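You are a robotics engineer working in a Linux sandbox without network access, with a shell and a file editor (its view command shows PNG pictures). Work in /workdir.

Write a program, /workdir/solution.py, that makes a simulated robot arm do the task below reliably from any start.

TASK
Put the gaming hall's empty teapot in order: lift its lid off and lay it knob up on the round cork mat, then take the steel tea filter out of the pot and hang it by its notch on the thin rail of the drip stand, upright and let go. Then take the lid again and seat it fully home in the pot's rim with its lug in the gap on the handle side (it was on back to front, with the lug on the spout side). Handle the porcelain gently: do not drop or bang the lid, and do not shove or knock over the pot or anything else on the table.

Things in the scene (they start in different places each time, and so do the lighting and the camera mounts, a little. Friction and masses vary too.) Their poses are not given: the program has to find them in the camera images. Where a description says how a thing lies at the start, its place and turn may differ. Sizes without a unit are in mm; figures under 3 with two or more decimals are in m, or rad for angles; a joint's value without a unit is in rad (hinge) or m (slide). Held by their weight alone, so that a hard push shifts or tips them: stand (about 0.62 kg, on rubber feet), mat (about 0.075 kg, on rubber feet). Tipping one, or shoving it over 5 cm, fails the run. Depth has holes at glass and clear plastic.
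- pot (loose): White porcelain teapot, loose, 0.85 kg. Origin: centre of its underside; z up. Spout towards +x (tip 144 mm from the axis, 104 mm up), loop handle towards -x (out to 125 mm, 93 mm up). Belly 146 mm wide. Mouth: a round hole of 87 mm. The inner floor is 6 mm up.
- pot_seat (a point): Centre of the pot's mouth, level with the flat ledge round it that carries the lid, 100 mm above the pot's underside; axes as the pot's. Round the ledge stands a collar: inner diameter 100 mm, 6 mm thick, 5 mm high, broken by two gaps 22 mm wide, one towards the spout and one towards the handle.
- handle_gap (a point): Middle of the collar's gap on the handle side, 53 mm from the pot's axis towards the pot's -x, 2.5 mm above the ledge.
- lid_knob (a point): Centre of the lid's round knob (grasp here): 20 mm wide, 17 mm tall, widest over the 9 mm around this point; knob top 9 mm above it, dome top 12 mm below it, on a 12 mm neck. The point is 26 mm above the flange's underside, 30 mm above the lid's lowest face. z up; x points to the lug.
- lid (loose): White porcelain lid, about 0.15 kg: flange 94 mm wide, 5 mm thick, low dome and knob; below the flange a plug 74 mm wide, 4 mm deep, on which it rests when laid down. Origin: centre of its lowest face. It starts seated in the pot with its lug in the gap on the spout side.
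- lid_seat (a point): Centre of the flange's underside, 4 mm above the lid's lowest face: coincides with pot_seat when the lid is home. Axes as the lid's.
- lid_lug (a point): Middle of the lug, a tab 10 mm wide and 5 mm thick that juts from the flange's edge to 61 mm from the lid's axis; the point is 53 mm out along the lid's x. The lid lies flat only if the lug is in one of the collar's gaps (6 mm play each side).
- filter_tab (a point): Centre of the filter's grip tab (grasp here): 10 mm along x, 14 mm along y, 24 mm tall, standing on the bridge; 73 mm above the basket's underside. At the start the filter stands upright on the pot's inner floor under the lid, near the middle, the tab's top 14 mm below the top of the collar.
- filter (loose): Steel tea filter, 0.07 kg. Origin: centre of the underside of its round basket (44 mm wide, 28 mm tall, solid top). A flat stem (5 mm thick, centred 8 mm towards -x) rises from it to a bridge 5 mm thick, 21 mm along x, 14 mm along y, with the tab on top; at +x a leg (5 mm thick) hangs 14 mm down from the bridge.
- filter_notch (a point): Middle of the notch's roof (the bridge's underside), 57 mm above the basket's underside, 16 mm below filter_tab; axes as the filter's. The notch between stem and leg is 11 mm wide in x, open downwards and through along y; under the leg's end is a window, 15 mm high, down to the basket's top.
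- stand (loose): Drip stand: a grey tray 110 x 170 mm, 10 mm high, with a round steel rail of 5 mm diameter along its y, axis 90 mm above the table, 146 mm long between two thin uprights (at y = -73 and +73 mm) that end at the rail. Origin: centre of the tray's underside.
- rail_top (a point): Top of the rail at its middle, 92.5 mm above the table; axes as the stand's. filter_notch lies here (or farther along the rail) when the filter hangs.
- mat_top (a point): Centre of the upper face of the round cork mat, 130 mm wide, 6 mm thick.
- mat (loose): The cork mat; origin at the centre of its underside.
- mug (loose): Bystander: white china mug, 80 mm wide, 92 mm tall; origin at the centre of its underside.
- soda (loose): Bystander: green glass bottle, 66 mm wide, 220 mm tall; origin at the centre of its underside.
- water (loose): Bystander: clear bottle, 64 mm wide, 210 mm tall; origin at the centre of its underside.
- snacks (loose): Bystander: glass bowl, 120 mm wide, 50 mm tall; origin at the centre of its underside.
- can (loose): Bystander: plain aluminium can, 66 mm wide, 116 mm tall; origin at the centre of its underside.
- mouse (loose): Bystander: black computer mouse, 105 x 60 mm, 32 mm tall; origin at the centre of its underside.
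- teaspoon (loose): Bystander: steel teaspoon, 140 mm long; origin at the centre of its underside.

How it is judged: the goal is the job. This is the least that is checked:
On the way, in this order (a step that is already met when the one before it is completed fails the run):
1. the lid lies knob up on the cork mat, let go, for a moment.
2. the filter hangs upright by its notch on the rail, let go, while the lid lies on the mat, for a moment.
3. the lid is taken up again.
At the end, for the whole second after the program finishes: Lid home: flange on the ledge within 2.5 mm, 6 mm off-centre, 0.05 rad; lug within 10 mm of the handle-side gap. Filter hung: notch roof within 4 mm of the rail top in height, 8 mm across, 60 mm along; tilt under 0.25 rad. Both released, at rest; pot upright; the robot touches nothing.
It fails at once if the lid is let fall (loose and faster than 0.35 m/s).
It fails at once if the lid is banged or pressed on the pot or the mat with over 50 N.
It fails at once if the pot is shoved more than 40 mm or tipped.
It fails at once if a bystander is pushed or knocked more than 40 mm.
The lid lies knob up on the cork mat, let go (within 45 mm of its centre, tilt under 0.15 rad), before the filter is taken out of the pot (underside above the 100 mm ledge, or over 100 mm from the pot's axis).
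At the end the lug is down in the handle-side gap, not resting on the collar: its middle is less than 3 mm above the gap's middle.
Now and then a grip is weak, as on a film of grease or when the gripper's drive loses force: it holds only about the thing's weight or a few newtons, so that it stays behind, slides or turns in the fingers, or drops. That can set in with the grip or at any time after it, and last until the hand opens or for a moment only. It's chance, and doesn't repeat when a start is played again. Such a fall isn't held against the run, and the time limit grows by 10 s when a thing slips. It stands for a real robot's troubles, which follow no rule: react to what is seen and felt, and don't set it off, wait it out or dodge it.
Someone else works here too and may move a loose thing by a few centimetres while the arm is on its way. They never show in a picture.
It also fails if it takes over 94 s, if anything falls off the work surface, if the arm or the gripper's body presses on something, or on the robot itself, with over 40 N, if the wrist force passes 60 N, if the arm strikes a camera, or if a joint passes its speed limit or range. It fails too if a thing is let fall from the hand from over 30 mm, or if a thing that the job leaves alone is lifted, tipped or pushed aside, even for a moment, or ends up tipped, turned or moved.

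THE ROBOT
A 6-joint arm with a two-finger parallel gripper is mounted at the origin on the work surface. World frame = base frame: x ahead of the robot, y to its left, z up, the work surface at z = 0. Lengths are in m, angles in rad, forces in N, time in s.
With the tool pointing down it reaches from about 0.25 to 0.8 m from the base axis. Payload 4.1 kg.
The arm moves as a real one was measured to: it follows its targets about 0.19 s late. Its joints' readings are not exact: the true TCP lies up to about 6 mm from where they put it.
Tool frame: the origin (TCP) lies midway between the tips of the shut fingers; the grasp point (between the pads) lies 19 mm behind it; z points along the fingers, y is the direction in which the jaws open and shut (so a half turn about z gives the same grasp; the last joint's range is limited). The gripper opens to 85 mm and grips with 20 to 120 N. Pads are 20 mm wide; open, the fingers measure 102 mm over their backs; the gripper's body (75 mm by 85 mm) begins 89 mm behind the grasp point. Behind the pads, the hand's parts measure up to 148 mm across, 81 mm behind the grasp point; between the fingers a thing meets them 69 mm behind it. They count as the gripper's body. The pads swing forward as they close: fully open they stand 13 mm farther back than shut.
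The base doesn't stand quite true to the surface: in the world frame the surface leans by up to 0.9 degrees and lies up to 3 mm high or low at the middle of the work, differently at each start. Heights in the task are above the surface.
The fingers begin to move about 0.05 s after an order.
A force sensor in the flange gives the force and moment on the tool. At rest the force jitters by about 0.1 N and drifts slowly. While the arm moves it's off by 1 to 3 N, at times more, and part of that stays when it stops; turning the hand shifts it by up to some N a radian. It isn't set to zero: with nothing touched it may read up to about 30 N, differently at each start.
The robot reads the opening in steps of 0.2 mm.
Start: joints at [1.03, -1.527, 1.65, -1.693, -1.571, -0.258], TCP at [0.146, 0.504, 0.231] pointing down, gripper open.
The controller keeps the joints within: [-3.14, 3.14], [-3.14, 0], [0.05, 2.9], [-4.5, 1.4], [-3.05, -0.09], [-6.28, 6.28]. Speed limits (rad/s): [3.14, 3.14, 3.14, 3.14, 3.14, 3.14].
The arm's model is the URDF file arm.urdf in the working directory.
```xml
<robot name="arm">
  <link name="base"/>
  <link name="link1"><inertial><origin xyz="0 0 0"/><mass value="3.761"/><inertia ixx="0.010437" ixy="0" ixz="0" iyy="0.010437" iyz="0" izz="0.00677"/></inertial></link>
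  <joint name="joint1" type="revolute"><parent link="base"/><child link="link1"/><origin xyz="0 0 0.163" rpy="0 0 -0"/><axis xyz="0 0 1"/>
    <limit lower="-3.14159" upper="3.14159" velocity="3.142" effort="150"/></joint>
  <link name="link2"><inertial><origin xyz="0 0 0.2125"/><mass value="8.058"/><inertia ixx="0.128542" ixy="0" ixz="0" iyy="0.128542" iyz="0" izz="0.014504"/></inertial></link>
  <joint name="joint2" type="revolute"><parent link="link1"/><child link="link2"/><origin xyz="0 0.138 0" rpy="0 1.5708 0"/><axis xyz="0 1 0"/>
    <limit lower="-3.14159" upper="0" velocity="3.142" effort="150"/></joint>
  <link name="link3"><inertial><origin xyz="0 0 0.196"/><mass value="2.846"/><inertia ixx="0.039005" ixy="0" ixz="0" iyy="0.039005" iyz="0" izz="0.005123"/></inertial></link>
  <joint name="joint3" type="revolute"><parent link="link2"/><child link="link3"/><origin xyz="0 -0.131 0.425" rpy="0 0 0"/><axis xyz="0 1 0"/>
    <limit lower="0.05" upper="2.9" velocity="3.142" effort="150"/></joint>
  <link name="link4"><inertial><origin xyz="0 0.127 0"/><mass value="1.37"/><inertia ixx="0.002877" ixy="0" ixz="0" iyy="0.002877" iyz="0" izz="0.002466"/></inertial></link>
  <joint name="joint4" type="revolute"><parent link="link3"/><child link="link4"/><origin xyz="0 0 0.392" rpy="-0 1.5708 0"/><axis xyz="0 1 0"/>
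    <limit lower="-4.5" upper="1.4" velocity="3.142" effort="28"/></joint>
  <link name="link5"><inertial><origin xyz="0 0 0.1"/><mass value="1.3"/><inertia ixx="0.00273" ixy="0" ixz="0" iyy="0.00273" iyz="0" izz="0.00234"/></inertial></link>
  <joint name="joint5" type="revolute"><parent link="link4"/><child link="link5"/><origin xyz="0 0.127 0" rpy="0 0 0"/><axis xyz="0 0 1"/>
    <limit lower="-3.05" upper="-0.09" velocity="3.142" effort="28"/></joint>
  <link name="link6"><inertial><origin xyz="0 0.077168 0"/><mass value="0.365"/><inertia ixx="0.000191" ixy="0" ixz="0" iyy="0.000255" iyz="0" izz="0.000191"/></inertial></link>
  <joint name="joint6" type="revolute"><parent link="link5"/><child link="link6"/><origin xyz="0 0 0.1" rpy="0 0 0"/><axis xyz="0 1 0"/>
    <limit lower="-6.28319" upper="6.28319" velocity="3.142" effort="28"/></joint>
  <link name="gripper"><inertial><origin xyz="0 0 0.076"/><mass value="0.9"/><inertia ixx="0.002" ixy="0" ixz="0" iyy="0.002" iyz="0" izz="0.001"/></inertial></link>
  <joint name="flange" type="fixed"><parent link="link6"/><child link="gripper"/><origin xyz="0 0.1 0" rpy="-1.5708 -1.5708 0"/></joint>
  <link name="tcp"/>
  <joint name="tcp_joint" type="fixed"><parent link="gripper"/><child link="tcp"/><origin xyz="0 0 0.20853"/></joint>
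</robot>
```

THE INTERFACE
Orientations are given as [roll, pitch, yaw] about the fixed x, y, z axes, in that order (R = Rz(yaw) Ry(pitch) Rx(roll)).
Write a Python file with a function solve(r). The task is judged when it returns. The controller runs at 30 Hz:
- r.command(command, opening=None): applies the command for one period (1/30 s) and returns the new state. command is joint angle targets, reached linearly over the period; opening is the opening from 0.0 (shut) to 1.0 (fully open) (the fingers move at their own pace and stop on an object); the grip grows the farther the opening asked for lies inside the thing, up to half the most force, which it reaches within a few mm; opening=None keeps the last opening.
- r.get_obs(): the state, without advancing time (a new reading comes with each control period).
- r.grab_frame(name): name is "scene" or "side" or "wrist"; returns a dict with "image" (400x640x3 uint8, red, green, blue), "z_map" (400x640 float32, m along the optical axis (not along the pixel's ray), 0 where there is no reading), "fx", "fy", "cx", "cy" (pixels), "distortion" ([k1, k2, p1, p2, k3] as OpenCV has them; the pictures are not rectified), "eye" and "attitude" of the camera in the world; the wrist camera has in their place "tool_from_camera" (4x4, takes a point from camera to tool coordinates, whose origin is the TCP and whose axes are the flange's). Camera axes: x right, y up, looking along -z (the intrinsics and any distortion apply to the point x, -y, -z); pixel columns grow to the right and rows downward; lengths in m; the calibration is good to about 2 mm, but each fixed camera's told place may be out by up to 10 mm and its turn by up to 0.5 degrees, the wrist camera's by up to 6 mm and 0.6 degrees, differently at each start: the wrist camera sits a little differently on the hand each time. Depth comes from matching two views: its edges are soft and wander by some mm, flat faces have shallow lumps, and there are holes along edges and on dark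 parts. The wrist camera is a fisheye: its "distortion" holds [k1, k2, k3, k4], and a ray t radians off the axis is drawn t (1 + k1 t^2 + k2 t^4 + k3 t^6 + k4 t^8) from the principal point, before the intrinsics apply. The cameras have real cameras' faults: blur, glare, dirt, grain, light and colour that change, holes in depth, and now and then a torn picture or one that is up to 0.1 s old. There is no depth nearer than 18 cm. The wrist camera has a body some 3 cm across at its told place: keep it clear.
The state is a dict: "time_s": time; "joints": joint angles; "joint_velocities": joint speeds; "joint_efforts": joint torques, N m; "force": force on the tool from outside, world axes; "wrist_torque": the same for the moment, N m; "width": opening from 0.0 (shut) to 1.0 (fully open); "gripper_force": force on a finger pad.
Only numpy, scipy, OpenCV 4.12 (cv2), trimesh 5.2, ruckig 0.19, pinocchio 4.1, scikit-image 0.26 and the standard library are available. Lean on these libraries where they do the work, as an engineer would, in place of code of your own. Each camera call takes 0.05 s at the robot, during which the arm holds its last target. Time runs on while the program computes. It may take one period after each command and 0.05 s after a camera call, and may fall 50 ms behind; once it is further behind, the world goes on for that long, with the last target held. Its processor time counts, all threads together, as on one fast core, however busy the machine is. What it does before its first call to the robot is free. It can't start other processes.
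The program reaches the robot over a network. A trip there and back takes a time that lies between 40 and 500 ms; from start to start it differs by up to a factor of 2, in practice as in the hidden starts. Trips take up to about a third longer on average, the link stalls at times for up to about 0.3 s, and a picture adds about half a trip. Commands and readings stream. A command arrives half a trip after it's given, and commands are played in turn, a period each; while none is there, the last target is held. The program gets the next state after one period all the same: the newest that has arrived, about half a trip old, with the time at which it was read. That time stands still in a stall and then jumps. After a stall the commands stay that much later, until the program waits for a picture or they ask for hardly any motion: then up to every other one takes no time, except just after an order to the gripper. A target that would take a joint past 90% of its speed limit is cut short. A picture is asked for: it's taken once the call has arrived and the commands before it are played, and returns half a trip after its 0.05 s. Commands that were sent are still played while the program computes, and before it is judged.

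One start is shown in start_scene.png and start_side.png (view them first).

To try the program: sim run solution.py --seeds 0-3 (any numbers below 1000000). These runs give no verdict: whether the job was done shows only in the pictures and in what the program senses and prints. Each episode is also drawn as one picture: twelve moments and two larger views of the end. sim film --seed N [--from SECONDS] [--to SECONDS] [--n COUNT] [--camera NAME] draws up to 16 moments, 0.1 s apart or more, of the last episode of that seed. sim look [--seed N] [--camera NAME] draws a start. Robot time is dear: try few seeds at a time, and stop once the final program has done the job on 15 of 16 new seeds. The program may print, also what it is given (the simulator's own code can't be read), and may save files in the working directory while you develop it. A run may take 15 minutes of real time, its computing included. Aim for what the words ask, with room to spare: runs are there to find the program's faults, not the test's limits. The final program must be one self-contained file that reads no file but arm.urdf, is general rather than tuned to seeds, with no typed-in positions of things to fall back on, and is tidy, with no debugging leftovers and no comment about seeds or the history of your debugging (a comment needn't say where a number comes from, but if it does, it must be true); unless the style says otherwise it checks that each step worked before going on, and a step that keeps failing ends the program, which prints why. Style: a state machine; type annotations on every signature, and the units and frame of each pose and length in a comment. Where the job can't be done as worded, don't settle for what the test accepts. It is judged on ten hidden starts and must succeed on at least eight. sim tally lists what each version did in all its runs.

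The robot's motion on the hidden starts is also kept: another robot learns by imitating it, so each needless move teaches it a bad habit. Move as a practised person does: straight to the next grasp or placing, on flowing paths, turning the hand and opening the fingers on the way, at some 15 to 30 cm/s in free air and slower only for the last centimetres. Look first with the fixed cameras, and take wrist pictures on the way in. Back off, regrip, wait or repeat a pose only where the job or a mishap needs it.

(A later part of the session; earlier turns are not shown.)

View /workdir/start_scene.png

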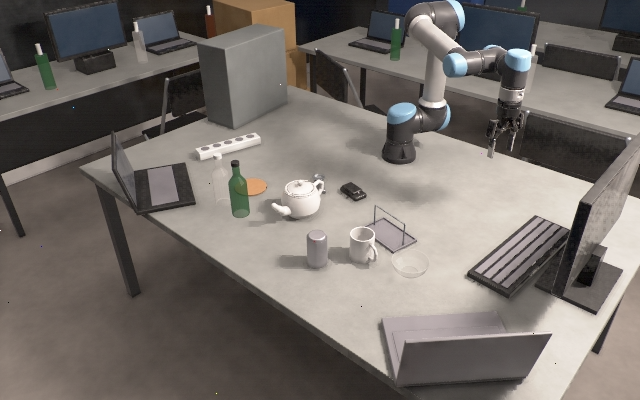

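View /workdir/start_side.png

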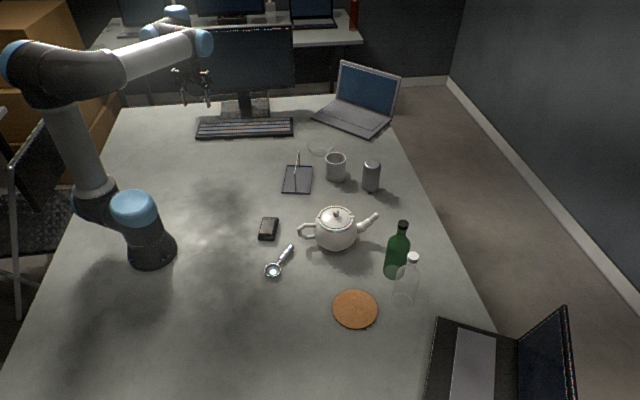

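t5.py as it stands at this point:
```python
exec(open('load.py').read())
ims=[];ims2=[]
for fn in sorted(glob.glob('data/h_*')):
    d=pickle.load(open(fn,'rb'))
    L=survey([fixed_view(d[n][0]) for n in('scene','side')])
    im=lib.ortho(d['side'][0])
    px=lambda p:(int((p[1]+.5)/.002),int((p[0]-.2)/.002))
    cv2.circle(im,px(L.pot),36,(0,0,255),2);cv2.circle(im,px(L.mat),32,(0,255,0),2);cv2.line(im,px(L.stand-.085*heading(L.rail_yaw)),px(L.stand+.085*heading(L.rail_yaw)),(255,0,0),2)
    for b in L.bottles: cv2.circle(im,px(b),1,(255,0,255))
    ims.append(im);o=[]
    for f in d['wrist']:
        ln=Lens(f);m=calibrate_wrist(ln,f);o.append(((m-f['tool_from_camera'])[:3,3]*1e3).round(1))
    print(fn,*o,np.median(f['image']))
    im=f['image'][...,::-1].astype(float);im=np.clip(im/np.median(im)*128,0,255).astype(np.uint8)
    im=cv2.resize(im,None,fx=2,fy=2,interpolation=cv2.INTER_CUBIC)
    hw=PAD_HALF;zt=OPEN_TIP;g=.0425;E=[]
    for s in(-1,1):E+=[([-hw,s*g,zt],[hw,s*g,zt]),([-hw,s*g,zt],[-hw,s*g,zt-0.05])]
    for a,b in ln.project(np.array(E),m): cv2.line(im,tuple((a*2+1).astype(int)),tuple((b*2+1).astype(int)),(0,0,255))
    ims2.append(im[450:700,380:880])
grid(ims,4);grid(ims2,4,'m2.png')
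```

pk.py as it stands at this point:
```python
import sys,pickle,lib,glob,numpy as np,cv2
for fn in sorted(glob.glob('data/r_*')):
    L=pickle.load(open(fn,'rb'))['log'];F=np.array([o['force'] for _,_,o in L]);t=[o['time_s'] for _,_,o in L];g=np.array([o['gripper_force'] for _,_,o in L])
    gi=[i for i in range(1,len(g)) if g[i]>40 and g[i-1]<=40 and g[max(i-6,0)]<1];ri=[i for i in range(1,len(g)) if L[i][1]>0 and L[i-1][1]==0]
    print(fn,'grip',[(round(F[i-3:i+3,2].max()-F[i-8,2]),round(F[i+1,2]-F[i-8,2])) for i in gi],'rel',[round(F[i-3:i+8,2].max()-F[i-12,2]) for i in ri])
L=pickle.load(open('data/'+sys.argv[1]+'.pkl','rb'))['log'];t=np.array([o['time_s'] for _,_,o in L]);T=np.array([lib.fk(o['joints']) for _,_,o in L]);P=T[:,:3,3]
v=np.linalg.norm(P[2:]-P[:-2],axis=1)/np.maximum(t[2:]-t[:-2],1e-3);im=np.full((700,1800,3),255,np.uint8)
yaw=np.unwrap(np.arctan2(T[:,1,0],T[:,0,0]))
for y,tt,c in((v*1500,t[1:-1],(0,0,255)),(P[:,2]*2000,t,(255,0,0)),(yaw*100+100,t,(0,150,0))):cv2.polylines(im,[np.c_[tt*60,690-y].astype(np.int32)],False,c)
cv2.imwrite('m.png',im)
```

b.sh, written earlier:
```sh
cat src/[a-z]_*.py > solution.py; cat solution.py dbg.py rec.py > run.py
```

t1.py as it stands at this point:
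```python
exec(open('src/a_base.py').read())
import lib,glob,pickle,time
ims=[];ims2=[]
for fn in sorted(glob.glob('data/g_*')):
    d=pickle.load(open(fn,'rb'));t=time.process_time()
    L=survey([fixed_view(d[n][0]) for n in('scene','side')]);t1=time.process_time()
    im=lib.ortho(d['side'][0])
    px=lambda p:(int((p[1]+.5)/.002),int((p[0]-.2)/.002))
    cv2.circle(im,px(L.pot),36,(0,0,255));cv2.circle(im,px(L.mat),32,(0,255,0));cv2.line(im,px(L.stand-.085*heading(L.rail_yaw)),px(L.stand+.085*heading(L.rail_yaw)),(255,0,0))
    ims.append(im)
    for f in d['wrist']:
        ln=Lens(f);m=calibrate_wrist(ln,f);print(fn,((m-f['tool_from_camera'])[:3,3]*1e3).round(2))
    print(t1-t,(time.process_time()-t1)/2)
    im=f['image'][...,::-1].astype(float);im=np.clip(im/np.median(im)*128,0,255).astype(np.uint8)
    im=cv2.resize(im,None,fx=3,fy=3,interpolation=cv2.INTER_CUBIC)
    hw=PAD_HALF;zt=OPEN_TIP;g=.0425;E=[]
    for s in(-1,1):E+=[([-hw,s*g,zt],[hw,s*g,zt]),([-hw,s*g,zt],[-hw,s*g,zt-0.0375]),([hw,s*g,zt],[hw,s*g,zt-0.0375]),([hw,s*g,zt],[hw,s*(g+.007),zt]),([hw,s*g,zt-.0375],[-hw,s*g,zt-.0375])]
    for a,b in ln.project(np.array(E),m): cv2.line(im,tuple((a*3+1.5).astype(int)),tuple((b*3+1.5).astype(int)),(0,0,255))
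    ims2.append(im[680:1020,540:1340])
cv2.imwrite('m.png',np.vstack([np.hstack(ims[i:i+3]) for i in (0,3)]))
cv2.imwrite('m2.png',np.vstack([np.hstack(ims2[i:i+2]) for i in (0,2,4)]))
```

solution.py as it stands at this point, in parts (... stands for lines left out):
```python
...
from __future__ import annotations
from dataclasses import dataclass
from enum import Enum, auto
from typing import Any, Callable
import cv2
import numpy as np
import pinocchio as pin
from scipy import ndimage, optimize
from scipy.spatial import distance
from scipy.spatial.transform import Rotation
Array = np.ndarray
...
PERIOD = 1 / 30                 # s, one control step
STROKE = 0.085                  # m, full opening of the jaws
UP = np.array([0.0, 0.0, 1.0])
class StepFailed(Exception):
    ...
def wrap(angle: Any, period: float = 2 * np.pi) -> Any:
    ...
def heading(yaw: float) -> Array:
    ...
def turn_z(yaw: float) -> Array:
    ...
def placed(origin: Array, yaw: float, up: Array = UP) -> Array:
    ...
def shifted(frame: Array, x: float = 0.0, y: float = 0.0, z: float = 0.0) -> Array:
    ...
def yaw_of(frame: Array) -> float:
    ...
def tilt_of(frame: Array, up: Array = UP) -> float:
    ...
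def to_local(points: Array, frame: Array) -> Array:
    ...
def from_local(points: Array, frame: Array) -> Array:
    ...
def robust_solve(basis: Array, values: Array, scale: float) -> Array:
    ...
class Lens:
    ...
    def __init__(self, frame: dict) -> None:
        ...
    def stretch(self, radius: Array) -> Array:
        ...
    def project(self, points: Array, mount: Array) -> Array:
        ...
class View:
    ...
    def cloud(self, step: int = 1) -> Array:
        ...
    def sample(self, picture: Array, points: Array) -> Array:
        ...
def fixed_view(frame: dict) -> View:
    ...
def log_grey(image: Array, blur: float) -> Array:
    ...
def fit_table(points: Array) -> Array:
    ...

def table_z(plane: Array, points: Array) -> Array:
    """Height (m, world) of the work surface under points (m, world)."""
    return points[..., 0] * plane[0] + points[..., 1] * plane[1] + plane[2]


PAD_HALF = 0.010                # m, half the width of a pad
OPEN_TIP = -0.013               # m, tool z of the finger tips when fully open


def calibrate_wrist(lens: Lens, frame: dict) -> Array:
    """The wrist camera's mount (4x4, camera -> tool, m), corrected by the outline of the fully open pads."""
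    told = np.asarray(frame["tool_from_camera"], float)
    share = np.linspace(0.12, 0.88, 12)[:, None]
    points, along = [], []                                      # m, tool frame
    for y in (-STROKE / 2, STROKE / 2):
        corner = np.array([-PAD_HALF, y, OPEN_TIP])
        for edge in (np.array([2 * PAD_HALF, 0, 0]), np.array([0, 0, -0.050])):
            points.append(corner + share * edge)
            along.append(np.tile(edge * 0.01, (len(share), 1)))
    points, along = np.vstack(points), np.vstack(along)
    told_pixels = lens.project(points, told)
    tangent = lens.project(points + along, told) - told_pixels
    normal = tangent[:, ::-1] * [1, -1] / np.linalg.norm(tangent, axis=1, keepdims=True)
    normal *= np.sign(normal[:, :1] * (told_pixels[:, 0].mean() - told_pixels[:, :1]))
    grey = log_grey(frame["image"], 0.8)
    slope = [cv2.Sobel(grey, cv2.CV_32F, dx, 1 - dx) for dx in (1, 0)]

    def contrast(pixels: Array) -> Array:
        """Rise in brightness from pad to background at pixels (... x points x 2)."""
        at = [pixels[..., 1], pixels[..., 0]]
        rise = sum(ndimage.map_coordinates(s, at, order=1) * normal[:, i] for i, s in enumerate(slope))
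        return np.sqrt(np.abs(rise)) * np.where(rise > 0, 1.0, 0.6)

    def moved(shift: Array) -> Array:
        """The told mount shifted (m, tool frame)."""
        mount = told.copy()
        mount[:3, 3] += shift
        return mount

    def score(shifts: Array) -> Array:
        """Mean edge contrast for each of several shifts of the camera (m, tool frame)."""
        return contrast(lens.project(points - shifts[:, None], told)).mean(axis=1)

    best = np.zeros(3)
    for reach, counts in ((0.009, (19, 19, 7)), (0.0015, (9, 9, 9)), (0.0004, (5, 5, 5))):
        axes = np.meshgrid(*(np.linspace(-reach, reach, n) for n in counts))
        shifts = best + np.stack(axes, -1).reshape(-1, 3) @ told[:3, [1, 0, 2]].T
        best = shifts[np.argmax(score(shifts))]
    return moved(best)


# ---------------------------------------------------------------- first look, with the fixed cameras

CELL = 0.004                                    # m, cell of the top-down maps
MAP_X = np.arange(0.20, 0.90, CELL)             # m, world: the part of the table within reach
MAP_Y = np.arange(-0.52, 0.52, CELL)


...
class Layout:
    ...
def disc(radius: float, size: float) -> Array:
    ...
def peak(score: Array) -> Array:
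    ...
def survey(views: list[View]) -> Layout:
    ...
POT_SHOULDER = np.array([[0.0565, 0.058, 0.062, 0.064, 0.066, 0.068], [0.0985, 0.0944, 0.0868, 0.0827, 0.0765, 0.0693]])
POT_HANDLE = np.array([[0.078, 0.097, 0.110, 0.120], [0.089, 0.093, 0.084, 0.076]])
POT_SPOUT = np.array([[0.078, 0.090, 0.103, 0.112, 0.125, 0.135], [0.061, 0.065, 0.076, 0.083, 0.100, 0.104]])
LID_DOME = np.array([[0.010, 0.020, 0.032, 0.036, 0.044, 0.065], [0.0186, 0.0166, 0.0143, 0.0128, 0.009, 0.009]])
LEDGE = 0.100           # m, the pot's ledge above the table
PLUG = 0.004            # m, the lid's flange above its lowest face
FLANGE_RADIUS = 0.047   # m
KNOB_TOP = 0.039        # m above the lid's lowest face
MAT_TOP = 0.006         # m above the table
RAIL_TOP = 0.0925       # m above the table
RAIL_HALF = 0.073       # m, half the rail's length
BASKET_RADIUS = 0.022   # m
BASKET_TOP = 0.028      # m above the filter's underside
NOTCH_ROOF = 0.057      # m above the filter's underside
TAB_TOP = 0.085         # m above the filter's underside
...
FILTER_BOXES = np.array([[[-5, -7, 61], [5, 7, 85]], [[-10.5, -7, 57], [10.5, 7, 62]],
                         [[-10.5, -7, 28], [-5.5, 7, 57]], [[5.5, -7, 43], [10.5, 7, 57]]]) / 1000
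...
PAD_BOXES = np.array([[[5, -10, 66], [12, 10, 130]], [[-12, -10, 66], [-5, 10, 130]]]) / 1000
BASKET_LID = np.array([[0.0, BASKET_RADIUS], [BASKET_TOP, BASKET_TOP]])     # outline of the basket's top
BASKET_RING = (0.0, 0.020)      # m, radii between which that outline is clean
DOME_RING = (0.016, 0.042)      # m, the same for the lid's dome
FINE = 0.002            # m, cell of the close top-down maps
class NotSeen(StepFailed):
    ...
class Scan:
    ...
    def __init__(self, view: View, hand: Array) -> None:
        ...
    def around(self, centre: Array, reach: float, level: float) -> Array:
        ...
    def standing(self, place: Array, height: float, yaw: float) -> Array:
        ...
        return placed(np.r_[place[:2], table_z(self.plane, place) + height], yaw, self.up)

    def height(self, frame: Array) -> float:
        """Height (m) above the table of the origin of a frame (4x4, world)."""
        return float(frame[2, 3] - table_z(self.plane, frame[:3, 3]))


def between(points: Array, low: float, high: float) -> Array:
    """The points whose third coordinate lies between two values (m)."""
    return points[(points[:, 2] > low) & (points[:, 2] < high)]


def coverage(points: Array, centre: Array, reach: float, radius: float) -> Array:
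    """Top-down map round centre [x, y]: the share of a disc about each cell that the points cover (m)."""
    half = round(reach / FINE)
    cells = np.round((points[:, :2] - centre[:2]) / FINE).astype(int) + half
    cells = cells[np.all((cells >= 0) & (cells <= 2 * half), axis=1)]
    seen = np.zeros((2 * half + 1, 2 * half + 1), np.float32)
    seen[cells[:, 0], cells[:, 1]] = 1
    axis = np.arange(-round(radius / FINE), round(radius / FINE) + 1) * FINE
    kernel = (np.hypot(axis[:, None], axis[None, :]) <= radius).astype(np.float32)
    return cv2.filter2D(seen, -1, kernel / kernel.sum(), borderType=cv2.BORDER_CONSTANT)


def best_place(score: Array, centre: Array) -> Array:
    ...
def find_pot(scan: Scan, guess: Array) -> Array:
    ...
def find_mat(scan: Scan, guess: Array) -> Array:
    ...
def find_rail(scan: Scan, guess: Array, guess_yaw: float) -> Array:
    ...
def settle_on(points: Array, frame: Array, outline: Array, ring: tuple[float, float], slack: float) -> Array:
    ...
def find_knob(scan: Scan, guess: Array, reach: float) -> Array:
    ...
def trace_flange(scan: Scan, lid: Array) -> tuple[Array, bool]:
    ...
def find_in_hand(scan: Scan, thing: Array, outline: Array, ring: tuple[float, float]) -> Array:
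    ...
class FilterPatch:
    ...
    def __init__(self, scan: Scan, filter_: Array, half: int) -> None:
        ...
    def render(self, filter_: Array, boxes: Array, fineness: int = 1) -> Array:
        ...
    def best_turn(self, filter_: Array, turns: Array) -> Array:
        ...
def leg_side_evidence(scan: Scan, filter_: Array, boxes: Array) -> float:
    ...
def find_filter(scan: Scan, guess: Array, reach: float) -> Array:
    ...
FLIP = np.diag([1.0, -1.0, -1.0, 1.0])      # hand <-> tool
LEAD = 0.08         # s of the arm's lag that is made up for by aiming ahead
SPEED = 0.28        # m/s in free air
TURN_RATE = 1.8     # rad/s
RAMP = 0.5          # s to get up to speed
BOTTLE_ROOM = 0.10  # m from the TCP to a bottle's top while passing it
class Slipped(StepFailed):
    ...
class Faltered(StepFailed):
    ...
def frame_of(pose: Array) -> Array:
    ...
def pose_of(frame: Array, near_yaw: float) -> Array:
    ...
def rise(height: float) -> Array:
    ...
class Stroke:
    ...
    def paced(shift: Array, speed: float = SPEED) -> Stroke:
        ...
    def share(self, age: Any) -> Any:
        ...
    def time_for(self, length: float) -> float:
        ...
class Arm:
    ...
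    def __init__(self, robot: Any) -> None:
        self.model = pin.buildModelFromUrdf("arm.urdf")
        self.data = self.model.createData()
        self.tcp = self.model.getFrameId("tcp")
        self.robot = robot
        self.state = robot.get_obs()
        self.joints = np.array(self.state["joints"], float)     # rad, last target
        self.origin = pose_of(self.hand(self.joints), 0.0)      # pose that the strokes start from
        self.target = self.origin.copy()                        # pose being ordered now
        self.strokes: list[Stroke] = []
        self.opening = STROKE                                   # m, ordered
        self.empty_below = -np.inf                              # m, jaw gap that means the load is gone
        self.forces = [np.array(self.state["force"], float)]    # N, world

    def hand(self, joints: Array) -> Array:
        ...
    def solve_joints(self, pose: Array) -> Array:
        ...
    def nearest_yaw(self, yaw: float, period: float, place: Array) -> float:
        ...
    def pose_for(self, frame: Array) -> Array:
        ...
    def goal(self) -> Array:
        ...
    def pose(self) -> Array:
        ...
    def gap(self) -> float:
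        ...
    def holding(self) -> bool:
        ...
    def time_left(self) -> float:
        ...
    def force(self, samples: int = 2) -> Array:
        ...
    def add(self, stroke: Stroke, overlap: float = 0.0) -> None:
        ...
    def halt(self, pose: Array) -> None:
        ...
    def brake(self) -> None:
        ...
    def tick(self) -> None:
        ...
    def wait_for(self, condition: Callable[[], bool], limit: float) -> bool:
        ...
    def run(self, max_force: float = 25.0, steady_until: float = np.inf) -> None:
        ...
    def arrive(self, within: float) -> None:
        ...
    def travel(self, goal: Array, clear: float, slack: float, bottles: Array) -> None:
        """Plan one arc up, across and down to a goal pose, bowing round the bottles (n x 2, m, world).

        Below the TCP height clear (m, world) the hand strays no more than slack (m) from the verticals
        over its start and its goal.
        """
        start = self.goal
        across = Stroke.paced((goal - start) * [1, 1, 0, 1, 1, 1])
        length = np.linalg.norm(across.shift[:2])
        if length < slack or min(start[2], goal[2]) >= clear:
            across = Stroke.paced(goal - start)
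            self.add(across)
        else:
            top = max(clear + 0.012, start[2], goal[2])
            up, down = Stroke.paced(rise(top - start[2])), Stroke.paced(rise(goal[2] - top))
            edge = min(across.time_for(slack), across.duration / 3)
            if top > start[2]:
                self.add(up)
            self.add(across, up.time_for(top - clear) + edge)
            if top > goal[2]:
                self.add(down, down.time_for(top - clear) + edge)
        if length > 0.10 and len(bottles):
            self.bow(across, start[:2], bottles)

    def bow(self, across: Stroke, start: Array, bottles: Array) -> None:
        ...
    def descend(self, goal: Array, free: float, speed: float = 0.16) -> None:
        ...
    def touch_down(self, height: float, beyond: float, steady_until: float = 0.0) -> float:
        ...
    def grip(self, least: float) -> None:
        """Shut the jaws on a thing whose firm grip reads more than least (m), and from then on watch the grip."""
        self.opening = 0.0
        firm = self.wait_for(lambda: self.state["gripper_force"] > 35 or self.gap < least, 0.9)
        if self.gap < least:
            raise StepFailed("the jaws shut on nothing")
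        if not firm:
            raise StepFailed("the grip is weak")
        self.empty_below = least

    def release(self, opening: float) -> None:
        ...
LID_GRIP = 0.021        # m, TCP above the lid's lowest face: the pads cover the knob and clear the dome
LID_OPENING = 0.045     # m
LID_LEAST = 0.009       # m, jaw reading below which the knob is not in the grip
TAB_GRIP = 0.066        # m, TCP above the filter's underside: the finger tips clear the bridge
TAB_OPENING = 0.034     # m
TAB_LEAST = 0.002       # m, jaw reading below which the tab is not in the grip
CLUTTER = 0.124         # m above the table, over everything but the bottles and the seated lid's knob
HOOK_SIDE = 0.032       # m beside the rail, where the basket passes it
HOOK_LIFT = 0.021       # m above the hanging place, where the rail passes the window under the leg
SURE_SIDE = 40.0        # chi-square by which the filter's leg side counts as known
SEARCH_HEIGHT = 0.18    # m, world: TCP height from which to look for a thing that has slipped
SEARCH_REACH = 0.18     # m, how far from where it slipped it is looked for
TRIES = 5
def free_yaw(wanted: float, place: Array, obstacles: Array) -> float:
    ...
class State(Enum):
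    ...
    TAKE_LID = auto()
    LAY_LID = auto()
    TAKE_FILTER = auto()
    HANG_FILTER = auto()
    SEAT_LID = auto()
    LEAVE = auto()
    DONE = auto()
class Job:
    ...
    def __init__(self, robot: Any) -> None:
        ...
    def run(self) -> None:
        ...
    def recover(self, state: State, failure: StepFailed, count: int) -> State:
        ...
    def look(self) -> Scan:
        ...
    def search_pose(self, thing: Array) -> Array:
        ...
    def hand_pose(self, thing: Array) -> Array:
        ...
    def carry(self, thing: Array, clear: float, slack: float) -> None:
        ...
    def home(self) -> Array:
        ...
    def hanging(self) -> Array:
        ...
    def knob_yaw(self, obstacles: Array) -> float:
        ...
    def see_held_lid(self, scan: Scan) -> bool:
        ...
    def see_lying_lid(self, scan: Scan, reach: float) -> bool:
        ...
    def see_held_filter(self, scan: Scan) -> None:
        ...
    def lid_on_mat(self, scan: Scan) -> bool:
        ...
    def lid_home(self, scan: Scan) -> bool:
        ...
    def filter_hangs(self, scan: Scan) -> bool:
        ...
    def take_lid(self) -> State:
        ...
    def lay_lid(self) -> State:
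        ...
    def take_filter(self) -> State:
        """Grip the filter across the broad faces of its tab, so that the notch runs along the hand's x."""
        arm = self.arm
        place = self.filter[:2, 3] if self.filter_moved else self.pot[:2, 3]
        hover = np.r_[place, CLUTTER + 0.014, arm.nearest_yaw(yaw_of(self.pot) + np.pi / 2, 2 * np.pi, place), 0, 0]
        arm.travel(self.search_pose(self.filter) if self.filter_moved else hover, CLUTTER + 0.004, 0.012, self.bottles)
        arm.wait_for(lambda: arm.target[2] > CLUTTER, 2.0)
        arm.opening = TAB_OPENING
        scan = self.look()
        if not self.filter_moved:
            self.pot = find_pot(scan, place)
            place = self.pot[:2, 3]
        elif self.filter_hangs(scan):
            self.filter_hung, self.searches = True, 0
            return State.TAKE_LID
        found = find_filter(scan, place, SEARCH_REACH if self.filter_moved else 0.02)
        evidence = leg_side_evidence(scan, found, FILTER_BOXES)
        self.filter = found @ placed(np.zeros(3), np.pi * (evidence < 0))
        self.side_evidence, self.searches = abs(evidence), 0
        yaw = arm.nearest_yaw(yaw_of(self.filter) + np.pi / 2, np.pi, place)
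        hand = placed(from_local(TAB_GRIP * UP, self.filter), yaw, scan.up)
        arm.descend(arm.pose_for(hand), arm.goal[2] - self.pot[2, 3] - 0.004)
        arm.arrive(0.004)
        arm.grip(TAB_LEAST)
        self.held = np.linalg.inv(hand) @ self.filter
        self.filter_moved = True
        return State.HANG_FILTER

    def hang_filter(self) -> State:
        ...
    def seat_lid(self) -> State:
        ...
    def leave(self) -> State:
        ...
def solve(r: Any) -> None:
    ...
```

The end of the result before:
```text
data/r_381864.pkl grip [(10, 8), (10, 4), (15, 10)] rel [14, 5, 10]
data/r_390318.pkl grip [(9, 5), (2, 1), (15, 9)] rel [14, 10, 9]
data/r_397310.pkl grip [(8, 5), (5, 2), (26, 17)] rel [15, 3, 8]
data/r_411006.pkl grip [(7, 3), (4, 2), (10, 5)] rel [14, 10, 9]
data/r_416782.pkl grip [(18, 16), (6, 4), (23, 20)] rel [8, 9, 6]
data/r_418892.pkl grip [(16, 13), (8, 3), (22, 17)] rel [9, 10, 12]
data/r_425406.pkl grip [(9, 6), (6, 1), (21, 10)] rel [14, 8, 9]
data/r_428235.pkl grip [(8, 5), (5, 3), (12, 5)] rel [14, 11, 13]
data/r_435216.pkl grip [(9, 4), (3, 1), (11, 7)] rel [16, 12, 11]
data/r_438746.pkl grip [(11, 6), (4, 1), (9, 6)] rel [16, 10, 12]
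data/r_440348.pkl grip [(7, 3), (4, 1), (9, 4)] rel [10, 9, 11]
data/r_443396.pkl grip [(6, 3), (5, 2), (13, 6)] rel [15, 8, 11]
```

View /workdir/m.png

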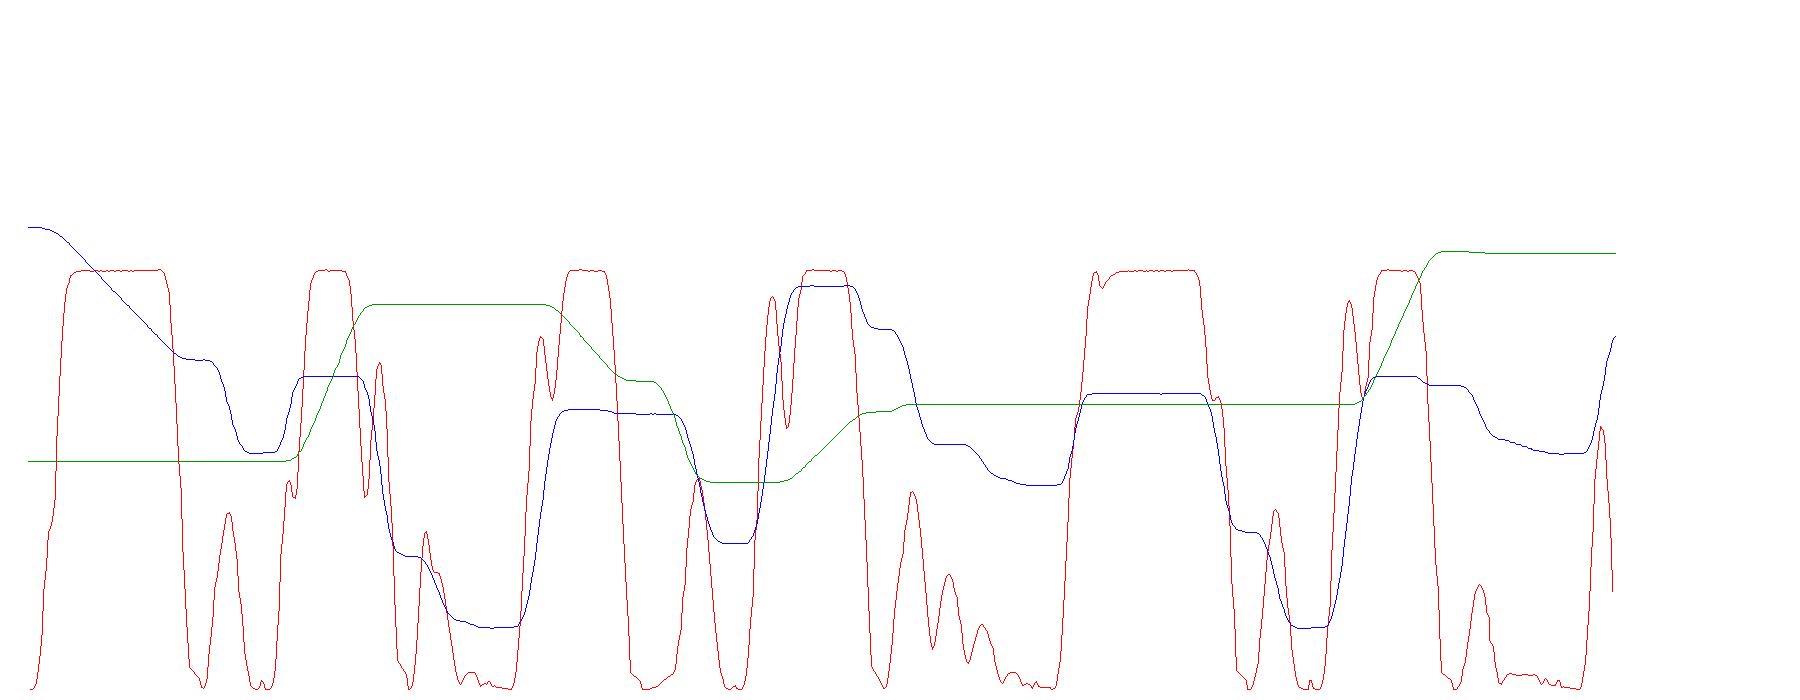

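```bash
cd /workdir; python - <<'E'
s=open('src/a_base.py').read()
s=s.replace("OPEN_TIP = ","OPEN_HALF = 0.043               # m, tool y at which the outline of a fully open pad is seen\nOPEN_TIP = ").replace("for y in (-STROKE / 2, STROKE / 2):","for y in (-OPEN_HALF, OPEN_HALF):")
a=s.index('    def moved(');b=s.index('# ---------------------------------------------------------------- first look')
s=s[:a]+'''    best = np.zeros(3)                                          # m, tool frame: shift of the camera
    for reach, counts in ((0.009, (19, 19, 7)), (0.0015, (9, 9, 9)), (0.0004, (5, 5, 5))):
        axes = np.meshgrid(*(np.linspace(-reach, reach, n) for n in counts))
        shifts = best + np.stack(axes, -1).reshape(-1, 3) @ told[:3, :3].T
        best = shifts[np.argmax(contrast(lens.project(points - shifts[:, None], told)).mean(axis=1))]
    return placed(best, 0.0) @ told


'''+s[b:]
open('src/a_base.py','w').write(s)
s=open('src/c_arm.py').read()
s=s.replace("self.gap < least, 0.9)","self.gap < least, 1.1)")
open('src/c_arm.py','w').write(s)
s=open('src/d_job.py').read()
s=s.replace("""        arm.descend(arm.pose_for(hand), arm.goal[2] - self.pot[2, 3] - 0.004)
""","""        # Near the middle of the mouth the fingers may go on turning until they reach the tab.
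        central = np.linalg.norm(hand[:2, 3] - arm.goal[:2]) < 0.012
        lined_up_at = self.filter[2, 3] + TAB_TOP if central else self.pot[2, 3]
        arm.descend(arm.pose_for(hand), arm.goal[2] - lined_up_at - 0.006)
""")
open('src/d_job.py','w').write(s)
E
sh b.sh; python t5.py | awk '{print $2,$3,$4,$5}' | head -8; awk 'length>120' solution.py; wc solution.py; cat solution.py | sed -n '1,290p'
```

```bash
cd /workdir; sim run run.py --seeds 0,11 | grep -v "find_mat\|leg_side"; python pk.py r_416782 | grep "416782\|418892"
```

```text
[2.6 0.8 3.6] [2.5
[-0.9 0.2 2.6] [-0.9
[ 1.2 -0. -2.8]
[-1.5 -2.6 2.3] [-1.5
[ 1.8 -2.2 0.9]
[ 5. -0.8 3.
[-2.1 3.6 -0.4] [-2.1
[ 1.2 -0.6 1.7]
        cells = ((points[(points[:, 2] > 0.085) & (points[:, 2] < 0.145), :2] - grid[0, 0, :2]) / CELL + 0.5).astype(int)
            weights = weights + np.linalg.solve(jacobian.T @ jacobian + np.eye(len(weights)), jacobian.T @ error - weights)
 1278  8234 65009 solution.py
"""Teapot job: lid onto the mat, filter onto the rail, lid back with its lug on the handle side.

Units are m, rad, N and s. Frames:
  world   the robot's base frame, z up
  tool    origin at the TCP, z along the fingers, y along the jaws, wrist camera on the +x side
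  hand    the tool frame turned upright: same origin and x, but z up
A thing's frame is a 4x4 matrix (thing -> world unless said otherwise). The hand's "pose" is the
same as a vector [x, y, z, yaw, pitch, roll], with the yaw not wrapped; at zero pitch and roll the
fingers point straight down.
"""
from __future__ import annotations

from dataclasses import dataclass
from enum import Enum, auto
from typing import Any, Callable

import cv2
import numpy as np
import pinocchio as pin
from scipy import ndimage, optimize
from scipy.spatial import distance
from scipy.spatial.transform import Rotation

Array = np.ndarray
cv2.setNumThreads(1)

PERIOD = 1 / 30                 # s, one control step
STROKE = 0.085                  # m, full opening of the jaws
UP = np.array([0.0, 0.0, 1.0])


class StepFailed(Exception):
    """A step cannot be done; the message says why."""


def wrap(angle: Any, period: float = 2 * np.pi) -> Any:
    """The angle (rad) brought into +-period/2."""
    return (angle + period / 2) % period - period / 2


def heading(yaw: float) -> Array:
    """Horizontal unit vector [x, y] at the given yaw (rad)."""
    return np.array([np.cos(yaw), np.sin(yaw)])


def turn_z(yaw: float) -> Array:
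    """Rotation matrix about z (rad)."""
    c, s = np.cos(yaw), np.sin(yaw)
    return np.array([[c, -s, 0], [s, c, 0], [0, 0, 1.0]])


def placed(origin: Array, yaw: float, up: Array = UP) -> Array:
    """The frame (4x4) at an origin (m) whose z is along up and whose x heads at the yaw (rad)."""
    z = up / np.linalg.norm(up)
    x = np.r_[heading(yaw), -heading(yaw) @ z[:2] / z[2]]
    x /= np.linalg.norm(x)
    frame = np.eye(4)
    frame[:3] = np.c_[x, np.cross(z, x), z, origin]
    return frame


def shifted(frame: Array, x: float = 0.0, y: float = 0.0, z: float = 0.0) -> Array:
    """A frame (4x4) moved along its own axes (m)."""
    return frame @ placed(np.array([x, y, z]), 0.0)


def yaw_of(frame: Array) -> float:
    """Heading (rad) of a frame's x axis."""
    return float(np.arctan2(frame[1, 0], frame[0, 0]))


def tilt_of(frame: Array, up: Array = UP) -> float:
    """Angle (rad) between a frame's z axis and up."""
    return float(np.arccos(min(frame[:3, 2] @ up, 1.0)))


def to_local(points: Array, frame: Array) -> Array:
    """Points (m, ...x3) in the coordinates of a frame (4x4) that is given in the points' own frame."""
    return (points - frame[:3, 3]) @ frame[:3, :3]


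def from_local(points: Array, frame: Array) -> Array:
    """Inverse of to_local (m)."""
    return points @ frame[:3, :3].T + frame[:3, 3]


def robust_solve(basis: Array, values: Array, scale: float) -> Array:
    """Least squares for basis @ x = values that disregards errors well above the scale."""
    return optimize.least_squares(lambda x: basis @ x - values, np.zeros(basis.shape[1]), lambda x: basis,
                                  loss="cauchy", f_scale=scale, max_nfev=8).x


# ---------------------------------------------------------------- cameras

class Lens:
    """Pixel <-> ray mapping of one camera (camera frame: x right, y up, looking along -z)."""

    def __init__(self, frame: dict) -> None:
        self.focal = np.array([frame["fx"], frame["fy"]])       # px
        self.centre = np.array([frame["cx"], frame["cy"]])      # px
        self.k = np.asarray(frame["distortion"], float)
        rows, cols = frame["z_map"].shape
        x = ((np.arange(cols) - self.centre[0]) / self.focal[0]).astype(np.float32)[None, :]
        y = ((np.arange(rows) - self.centre[1]) / self.focal[1]).astype(np.float32)[:, None]
        ideal = np.linspace(1e-6, 1.3, 300)
        drawn = ideal * self.stretch(ideal)
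        scale = np.interp(np.hypot(x, y), drawn, ideal / drawn).astype(np.float32)
        self.rays = np.dstack([x * scale, -y * scale, -np.ones_like(scale)])    # per m of depth

    def stretch(self, radius: Array) -> Array:
        """Radial distortion factor at an undistorted, normalised image radius."""
        k = self.k
        if len(k) == 4:
            t = np.arctan(radius)
            t2 = t * t
            return t * (1 + t2 * (k[0] + t2 * (k[1] + t2 * (k[2] + t2 * k[3])))) / radius
        r2 = radius * radius
        return 1 + r2 * (k[0] + r2 * (k[1] + r2 * k[4]))

    def project(self, points: Array, mount: Array) -> Array:
        """Pixels [column, row] of points (m); mount (4x4) takes camera coordinates to the points' frame."""
        p = (points - mount[:3, 3]) @ mount[:3, :3]
        flat = np.stack([-p[..., 0], p[..., 1]], -1) / p[..., 2:]
        radius = np.clip(np.hypot(flat[..., :1], flat[..., 1:]), 1e-9, 1.3)
        return flat * self.stretch(radius) * self.focal + self.centre


@dataclass
class View:
    """One picture together with where it was taken from."""
    lens: Lens
    image: Array        # RGB
    depth: Array        # m along the optical axis, 0 in holes
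    mount: Array        # 4x4, camera -> world (m)

    def cloud(self, step: int = 1) -> Array:
        """The valid depth readings of every step-th pixel as points (m, world)."""
        depth = self.depth[::step, ::step]
        valid = depth > 0
        local = self.lens.rays[::step, ::step][valid] * depth[valid][:, None]
        return local @ self.mount[:3, :3].T + self.mount[:3, 3]

    def sample(self, picture: Array, points: Array) -> Array:
        """A per-pixel array read where a 2-D grid of points (m, world) is seen."""
        pixels = self.lens.project(points, self.mount).astype(np.float32)
        return cv2.remap(picture, pixels, None, cv2.INTER_LINEAR, borderMode=cv2.BORDER_REPLICATE)


def fixed_view(frame: dict) -> View:
    """The picture of a fixed camera, at its told place."""
    mount = np.eye(4)
    mount[:3, :3] = Rotation.from_euler("xyz", frame["attitude"]).as_matrix()
    mount[:3, 3] = frame["eye"]
    return View(Lens(frame), frame["image"], frame["z_map"], mount)


def log_grey(image: Array, blur: float) -> Array:
    """Logarithm of the blurred (px) brightness, in which edges look alike in any light."""
    grey = cv2.cvtColor(cv2.medianBlur(np.ascontiguousarray(image), 3).astype(np.float32), cv2.COLOR_RGB2GRAY)
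    return np.log(cv2.GaussianBlur(grey, (0, 0), blur) + 4)


def fit_table(points: Array) -> Array:
    """The work surface z = a x + b y + c as [a, b, c] (m, world), from points that mostly lie on it."""
    near = points[np.abs(points[:, 2]) < 0.05]
    if len(near) < 100:
        raise StepFailed("the table is not to be seen in the depth picture")
    near = near[::1 + len(near) // 3000]
    basis = np.c_[near[:, :2], np.ones(len(near))]
    plane = np.array([0, 0, np.median(near[:, 2])])
    for _ in range(6):
        error = np.abs(near[:, 2] - basis @ plane)
        keep = error < 2.5 * np.median(error) + 1e-4
        plane = np.linalg.lstsq(basis[keep], near[keep, 2], rcond=None)[0]
    return plane


def table_z(plane: Array, points: Array) -> Array:
    """Height (m, world) of the work surface under points (m, world)."""
    return points[..., 0] * plane[0] + points[..., 1] * plane[1] + plane[2]


PAD_HALF = 0.010                # m, half the width of a pad
OPEN_HALF = 0.043               # m, tool y at which the outline of a fully open pad is seen
OPEN_TIP = -0.013               # m, tool z of the finger tips when fully open


def calibrate_wrist(lens: Lens, frame: dict) -> Array:
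    """The wrist camera's mount (4x4, camera -> tool, m), corrected by the outline of the fully open pads."""
    told = np.asarray(frame["tool_from_camera"], float)
    share = np.linspace(0.12, 0.88, 12)[:, None]
    points, along = [], []                                      # m, tool frame
    for y in (-OPEN_HALF, OPEN_HALF):
        corner = np.array([-PAD_HALF, y, OPEN_TIP])
        for edge in (np.array([2 * PAD_HALF, 0, 0]), np.array([0, 0, -0.050])):
            points.append(corner + share * edge)
            along.append(np.tile(edge * 0.01, (len(share), 1)))
    points, along = np.vstack(points), np.vstack(along)
    told_pixels = lens.project(points, told)
    tangent = lens.project(points + along, told) - told_pixels
    normal = tangent[:, ::-1] * [1, -1] / np.linalg.norm(tangent, axis=1, keepdims=True)
    normal *= np.sign(normal[:, :1] * (told_pixels[:, 0].mean() - told_pixels[:, :1]))
    grey = log_grey(frame["image"], 0.8)
    slope = [cv2.Sobel(grey, cv2.CV_32F, dx, 1 - dx) for dx in (1, 0)]

    def contrast(pixels: Array) -> Array:
        """Rise in brightness from pad to background at pixels (... x points x 2)."""
        at = [pixels[..., 1], pixels[..., 0]]
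        rise = sum(ndimage.map_coordinates(s, at, order=1) * normal[:, i] for i, s in enumerate(slope))
        return np.sqrt(np.abs(rise)) * np.where(rise > 0, 1.0, 0.6)

    best = np.zeros(3)                                          # m, tool frame: shift of the camera
    for reach, counts in ((0.009, (19, 19, 7)), (0.0015, (9, 9, 9)), (0.0004, (5, 5, 5))):
        axes = np.meshgrid(*(np.linspace(-reach, reach, n) for n in counts))
        shifts = best + np.stack(axes, -1).reshape(-1, 3) @ told[:3, :3].T
        best = shifts[np.argmax(contrast(lens.project(points - shifts[:, None], told)).mean(axis=1))]
    return placed(best, 0.0) @ told


# ---------------------------------------------------------------- first look, with the fixed cameras

CELL = 0.004                                    # m, cell of the top-down maps
MAP_X = np.arange(0.20, 0.90, CELL)             # m, world: the part of the table within reach
MAP_Y = np.arange(-0.52, 0.52, CELL)


@dataclass
class Layout:
    """Rough places of the things (m, world)."""
    pot: Array          # [x, y]
    mat: Array          # [x, y]
    stand: Array        # [x, y]
    rail_yaw: float     # rad, direction of the rail
    bottles: Array      # n x 2, points on the tops of the things that are too tall to pass over


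def disc(radius: float, size: float) -> Array:
    """Averaging kernel over a disc (m) in a square map patch of the given half size (m)."""
    axis = np.arange(-round(size / CELL), round(size / CELL) + 1) * CELL
    inside = (np.hypot(axis[:, None], axis[None, :]) <= radius).astype(np.float32)
    return inside / inside.sum()


def peak(score: Array) -> Array:
    """Place [x, y] (m, world) of a top-down map's highest cell."""
    i, j = np.unravel_index(np.argmax(score), score.shape)
    return np.array([MAP_X[i], MAP_Y[j]])


def survey(views: list[View]) -> Layout:
    """Find the pot by its bulk, the mat by its colour and the stand by the dark rim of its tray."""
    grid = np.dstack([*np.meshgrid(MAP_X, MAP_Y, indexing="ij"), np.zeros((len(MAP_X), len(MAP_Y)))])
    bulk, cork, rim = (np.zeros(grid.shape[:2], np.float32) for _ in range(3))
    tall = []
    for view in views:
        points = view.cloud()
        points = points[(points[:, 0] > MAP_X[0]) & (points[:, 0] < MAP_X[-1])
                        & (points[:, 1] > MAP_Y[0]) & (points[:, 1] < MAP_Y[-1])]
        points[:, 2] -= table_z(fit_table(points), points)
        tall.append(points[(points[:, 2] > 0.175) & (points[:, 2] < 0.225), :2])
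        cells = ((points[(points[:, 2] > 0.085) & (points[:, 2] < 0.145), :2] - grid[0, 0, :2]) / CELL + 0.5).astype(int)
        seen = np.zeros_like(bulk)
        seen[cells[:, 0], cells[:, 1]] = 1
        bulk += cv2.morphologyEx(seen, cv2.MORPH_CLOSE, np.ones((3, 3)))
        colour = np.log(view.sample(view.image, grid + [0, 0, 0.006]).astype(np.float32) + 8)
        warmth = colour[..., 0] - colour[..., 2]
        cork += np.clip(warmth - np.median(warmth), 0, 0.5)
        dark = cv2.morphologyEx(colour.mean(axis=2), cv2.MORPH_BLACKHAT, np.ones((5, 5)))
        rim += np.minimum(dark, 0.3)

    pot = peak(cv2.filter2D(bulk, -1, disc(0.055, 0.055)))
    mat = peak(cv2.filter2D(cork, -1, 2 * disc(0.062, 0.08) - disc(0.08, 0.08)))
    axis = np.arange(-28, 29) * CELL
    patch = np.dstack([*np.meshgrid(axis, axis, indexing="ij"), np.zeros((len(axis), len(axis)))])
    best = (-np.inf, pot, 0.0)
    for yaw in np.arange(0, np.pi, np.pi / 30):
        local = np.abs(patch @ turn_z(yaw))
        off_rim = np.maximum(local[..., 0] - 0.084, local[..., 1] - 0.054)
        line, band = np.exp(-(off_rim / 0.006) ** 2), np.exp(-(off_rim / 0.016) ** 2)
        score = cv2.filter2D(rim, -1, (line / line.sum() - 0.8 * band / band.sum()).astype(np.float32))
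        if score.max() > best[0]:
            best = (score.max(), peak(score), yaw)
    return Layout(pot, mat, best[1], best[2], np.vstack(tall))


# ---------------------------------------------------------------- close looks, with the wrist camera

# Outlines as [radii, heights] (m), heights above the thing's underside.
POT_SHOULDER = np.array([[0.0565, 0.058, 0.062, 0.064, 0.066, 0.068], [0.0985, 0.0944, 0.0868, 0.0827, 0.0765, 0.0693]])
POT_HANDLE = np.array([[0.078, 0.097, 0.110, 0.120], [0.089, 0.093, 0.084, 0.076]])
```

```text
seed 0: ran (33.7 s, 0.12 s of it while the program computed)
  peaks (forces smoothed over 0.04 s; joint_speed as a share of its limit): {'wrist_N': 14.23, 'joint_speed': 0.7}
  printed:
      3.9 find_pot [665.7 -81.7 102.6] y-0.98 n[-3. -9.]
      3.9 see_lying_lid [666.2 -82.4  99.5] y-0.98 n[-1.  1.]True h96.9 t0.011
      7.5 see_held_lid [ -0.7  -0.1 -21.1] y-2.25 n[12. -1.]True
      8.7 touch_down 1.0
      9.1 see_lying_lid [ 540.1 -368.1    7.9] y0.61 n[-23.  10.]False h6.7 t0.014
      11.6 find_pot [666.1 -81.8 102.9] y-0.98 n[ -5. -14.]
      11.6 find_filter [670.8 -78.9   9. ] y-2.26 n[ -5. -14.]
      15.9 see_held_filter [  0.  -0. -65.] y-1.57 n[14. -0.] 127.9
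      15.9 find_rail [497.8 223.5  96.5] y1.29 n[ -1. -15.] g[476. 224.] 1.26
      18.3 touch_down 1.9
      21.8 see_lying_lid [ 539.5 -368.4    7.1] y0.61 n[1. 7.]True h6.7 t0.010
      23.2 WEAK gf 9 gap 18.7
    23.4 s, SEAT_LID: it slipped from the fingers
      23.4 weak ends gf 0 gap 2.5
      24.9 see_lying_lid [ 538.9 -368.9    6.8] y0.63 n[4. 2.]True h6.7 t0.008
      29.4 see_held_lid [  0.8   0.2 -20.5] y-0.68 n[11. -2.]True
      29.4 find_pot [665.1 -82.6 102.8] y-0.98 n[-12.  -1.]
      31.2 touch_down 1.1
      31.6 see_lying_lid [666.2 -81.   99.9] y2.16 n[-24.   1.]True h96.9 t0.012
    Done: the filter hangs on the rail and the lid is home.
    saved r_416782 t=32.3
seed 11: ran (29.66 s, 0.09 s of it while the program computed)
  peaks (forces smoothed over 0.04 s; joint_speed as a share of its limit): {'wrist_N': 13.87, 'joint_speed': 0.65}
  printed:
      3.7 find_pot [521.3 -95.3 100.4] y-0.99 n[-26.  10.]
      3.7 see_lying_lid [521.5 -94.   96.5] y-0.99 n[-28.  19.]True h96.1 t0.009
      7.8 see_held_lid [ -0.6  -0.2 -21.5] y-2.32 n[7. 1.]True
      9.2 touch_down 0.6
      9.6 see_lying_lid [390.1 376.    4. ] y0.54 n[-23. -12.]False h6.5 t0.005
      12.4 find_pot [520.5 -95.9 100.4] y-0.99 n[-21.  14.]
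      12.4 find_filter [ 525.8 -102.3    6.6] y-0.89 n[-21.  14.]
      15.6 see_held_filter [ -0.    0.  -65.7] y-1.57 n[ 7. -0.] 110.5
      15.6 find_rail [ 413.8 -246.    93.1] y1.83 n[-26.  11.] g[ 412. -248.] 1.78
      18.1 touch_down 0.3
      21.7 see_lying_lid [390.9 375.2   3.6] y0.54 n[-14.  10.]True h6.5 t0.012
      25.7 see_held_lid [ -0.1  -0.1 -21.2] y-0.72 n[13.  1.]True
      25.7 find_pot [520.3 -94.2 100.4] y-0.98 n[-23.  -2.]
      27.2 touch_down 0.0
      27.6 see_lying_lid [521.4 -94.1  96.6] y2.16 n[-34.   3.]True h96.1 t0.013
    Done: the filter hangs on the rail and the lid is home.
    saved r_418892 t=28.3
seed 0 drawn, picture: /workdir/pics/film_53_0.png
seed 11 drawn, picture: /workdir/pics/film_53_11.png
2 run
data/r_416782.pkl grip [(8, 4), (6, 2), (8, 4), (9, 5)] rel [9, 16, -1, 10]
data/r_418892.pkl grip [(11, 5), (4, 2), (14, 7)] rel [16, 12, 12]
```

```bash
cd /workdir; python - <<'E'
s=open('src/a_base.py').read()
s=s.replace("""        tall.append(points[(points[:, 2] > 0.175) & (points[:, 2] < 0.225), :2])
        cells = ((points[(points[:, 2] > 0.085) & (points[:, 2] < 0.145), :2] - grid[0, 0, :2]) / CELL + 0.5).astype(int)
""","""        tall.append(between(points, 0.175, 0.225)[:, :2])
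        cells = np.round((between(points, 0.085, 0.145)[:, :2] - grid[0, 0, :2]) / CELL).astype(int)
""")
s=s.replace("        off_rim = np.maximum(local[..., 0] - 0.084, local[..., 1] - 0.054)\n","        off_rim = np.maximum(local[..., 0] - 0.084, local[..., 1] - 0.054)      # m from the tray's rim\n")
s=s.replace("def robust_solve",'''def between(points: Array, low: float, high: float) -> Array:
    """The points whose third coordinate lies between two values (m)."""
    return points[(points[:, 2] > low) & (points[:, 2] < high)]


def robust_solve''',1)
s=s.replace("STROKE = 0.085                  #","FULL_OPENING = 0.085            #").replace("m, full opening of the jaws","m, between the jaws")
open('src/a_base.py','w').write(s)
s=open('src/b_see.py').read()
a=s.index('def between');b=s.index('def coverage');s=s[:a]+s[b:]
s=s.replace("""            weights = weights + np.linalg.solve(jacobian.T @ jacobian + np.eye(len(weights)), jacobian.T @ error - weights)
""","""            weights += np.linalg.solve(jacobian.T @ jacobian + np.eye(len(weights)), jacobian.T @ error - weights)
""")
open('src/b_see.py','w').write(s)
s=open('src/c_arm.py').read()
s=s.replace("self.opening = STROKE                                   #","self.opening = FULL_OPENING                             #").replace("STROKE","FULL_OPENING")
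s=s.replace("""            across = Stroke.paced(goal - start)
""","""            across = Stroke.paced(goal - start)
""")
open('src/c_arm.py','w').write(s)
E
sed -i 's/STROKE/FULL_OPENING/' fault.py; sh b.sh; awk 'length>120' solution.py; python - <<'E'
import ast
t=ast.parse(open('/workdir/solution.py').read())
for n in ast.walk(t):
    if isinstance(n,ast.FunctionDef):
        if n.returns is None or any(a.annotation is None and a.arg!='self' for a in n.args.args):print('unannotated',n.name)
import re,collections
src=open('/workdir/solution.py').read()
for n in ast.walk(t):
    nm=n.name if isinstance(n,(ast.FunctionDef,ast.ClassDef)) else n.targets[0].id if isinstance(n,ast.Assign) and isinstance(n.targets[0],ast.Name) else None
    if nm and len(re.findall(r'\b%s\b'%nm,src))<2:print('unused',nm)
E
sim run solution.py --seeds 1000-1007
```

```text
seed 1000: ran (27.74 s, 0.08 s of it while the program computed)
  peaks (forces smoothed over 0.04 s; joint_speed as a share of its limit): {'wrist_N': 12.74, 'joint_speed': 0.68}; upsets: ['mat was moved 30 mm at 3.2 s']
  printed:
    Done: the filter hangs on the rail and the lid is home.
seed 1001: ran (34.37 s, 0.14 s of it while the program computed)
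  peaks (forces smoothed over 0.04 s; joint_speed as a share of its limit): {'wrist_N': 11.88, 'joint_speed': 0.58}; upsets: ['mat was moved 31 mm at 9.7 s']
  printed:
    5.5 s, LAY_LID: it slipped from the fingers
    Done: the filter hangs on the rail and the lid is home.
seed 1002: ran (28.37 s, 0.09 s of it while the program computed)
  peaks (forces smoothed over 0.04 s; joint_speed as a share of its limit): {'wrist_N': 10.82, 'joint_speed': 0.56}
  printed:
    Done: the filter hangs on the rail and the lid is home.
seed 1003: ran (29.18 s, 0.1 s of it while the program computed)
  peaks (forces smoothed over 0.04 s; joint_speed as a share of its limit): {'wrist_N': 13.6, 'joint_speed': 0.54}; upsets: ['mat was moved 34 mm at 1.4 s']
  printed:
    Done: the filter hangs on the rail and the lid is home.
seed 1004: ran (30.08 s)
  peaks (forces smoothed over 0.04 s; joint_speed as a share of its limit): {'wrist_N': 11.35, 'joint_speed': 0.65}; upsets: ['mat was moved 32 mm at 5.3 s']
  printed:
    Done: the filter hangs on the rail and the lid is home.
seed 1005: ran (28.72 s, 0.1 s of it while the program computed)
  peaks (forces smoothed over 0.04 s; joint_speed as a share of its limit): {'wrist_N': 14.17, 'joint_speed': 0.73}
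  printed:
    Done: the filter hangs on the rail and the lid is home.
seed 1006: ran (28.75 s, 0.08 s of it while the program computed)
  peaks (forces smoothed over 0.04 s; joint_speed as a share of its limit): {'wrist_N': 11.38, 'joint_speed': 0.56}; upsets: ['mat was moved 27 mm at 5.6 s']
  printed:
    Done: the filter hangs on the rail and the lid is home.
seed 1007: ran (29.4 s, 0.05 s of it while the program computed)
  peaks (forces smoothed over 0.04 s; joint_speed as a share of its limit): {'wrist_N': 9.43, 'joint_speed': 0.62}; upsets: ['mat was moved 19 mm at 1.8 s']
  printed:
    Done: the filter hangs on the rail and the lid is home.
seed 1000 drawn, picture: /workdir/pics/film_61_1000.png
seed 1001 drawn, picture: /workdir/pics/film_61_1001.png
seed 1002 drawn, picture: /workdir/pics/film_61_1002.png
seed 1003 drawn, picture: /workdir/pics/film_61_1003.png
seed 1004 drawn, picture: /workdir/pics/film_61_1004.png
seed 1005 drawn, picture: /workdir/pics/film_61_1005.png
seed 1006 drawn, picture: /workdir/pics/film_61_1006.png
seed 1007 drawn, picture: /workdir/pics/film_61_1007.png
8 run
```

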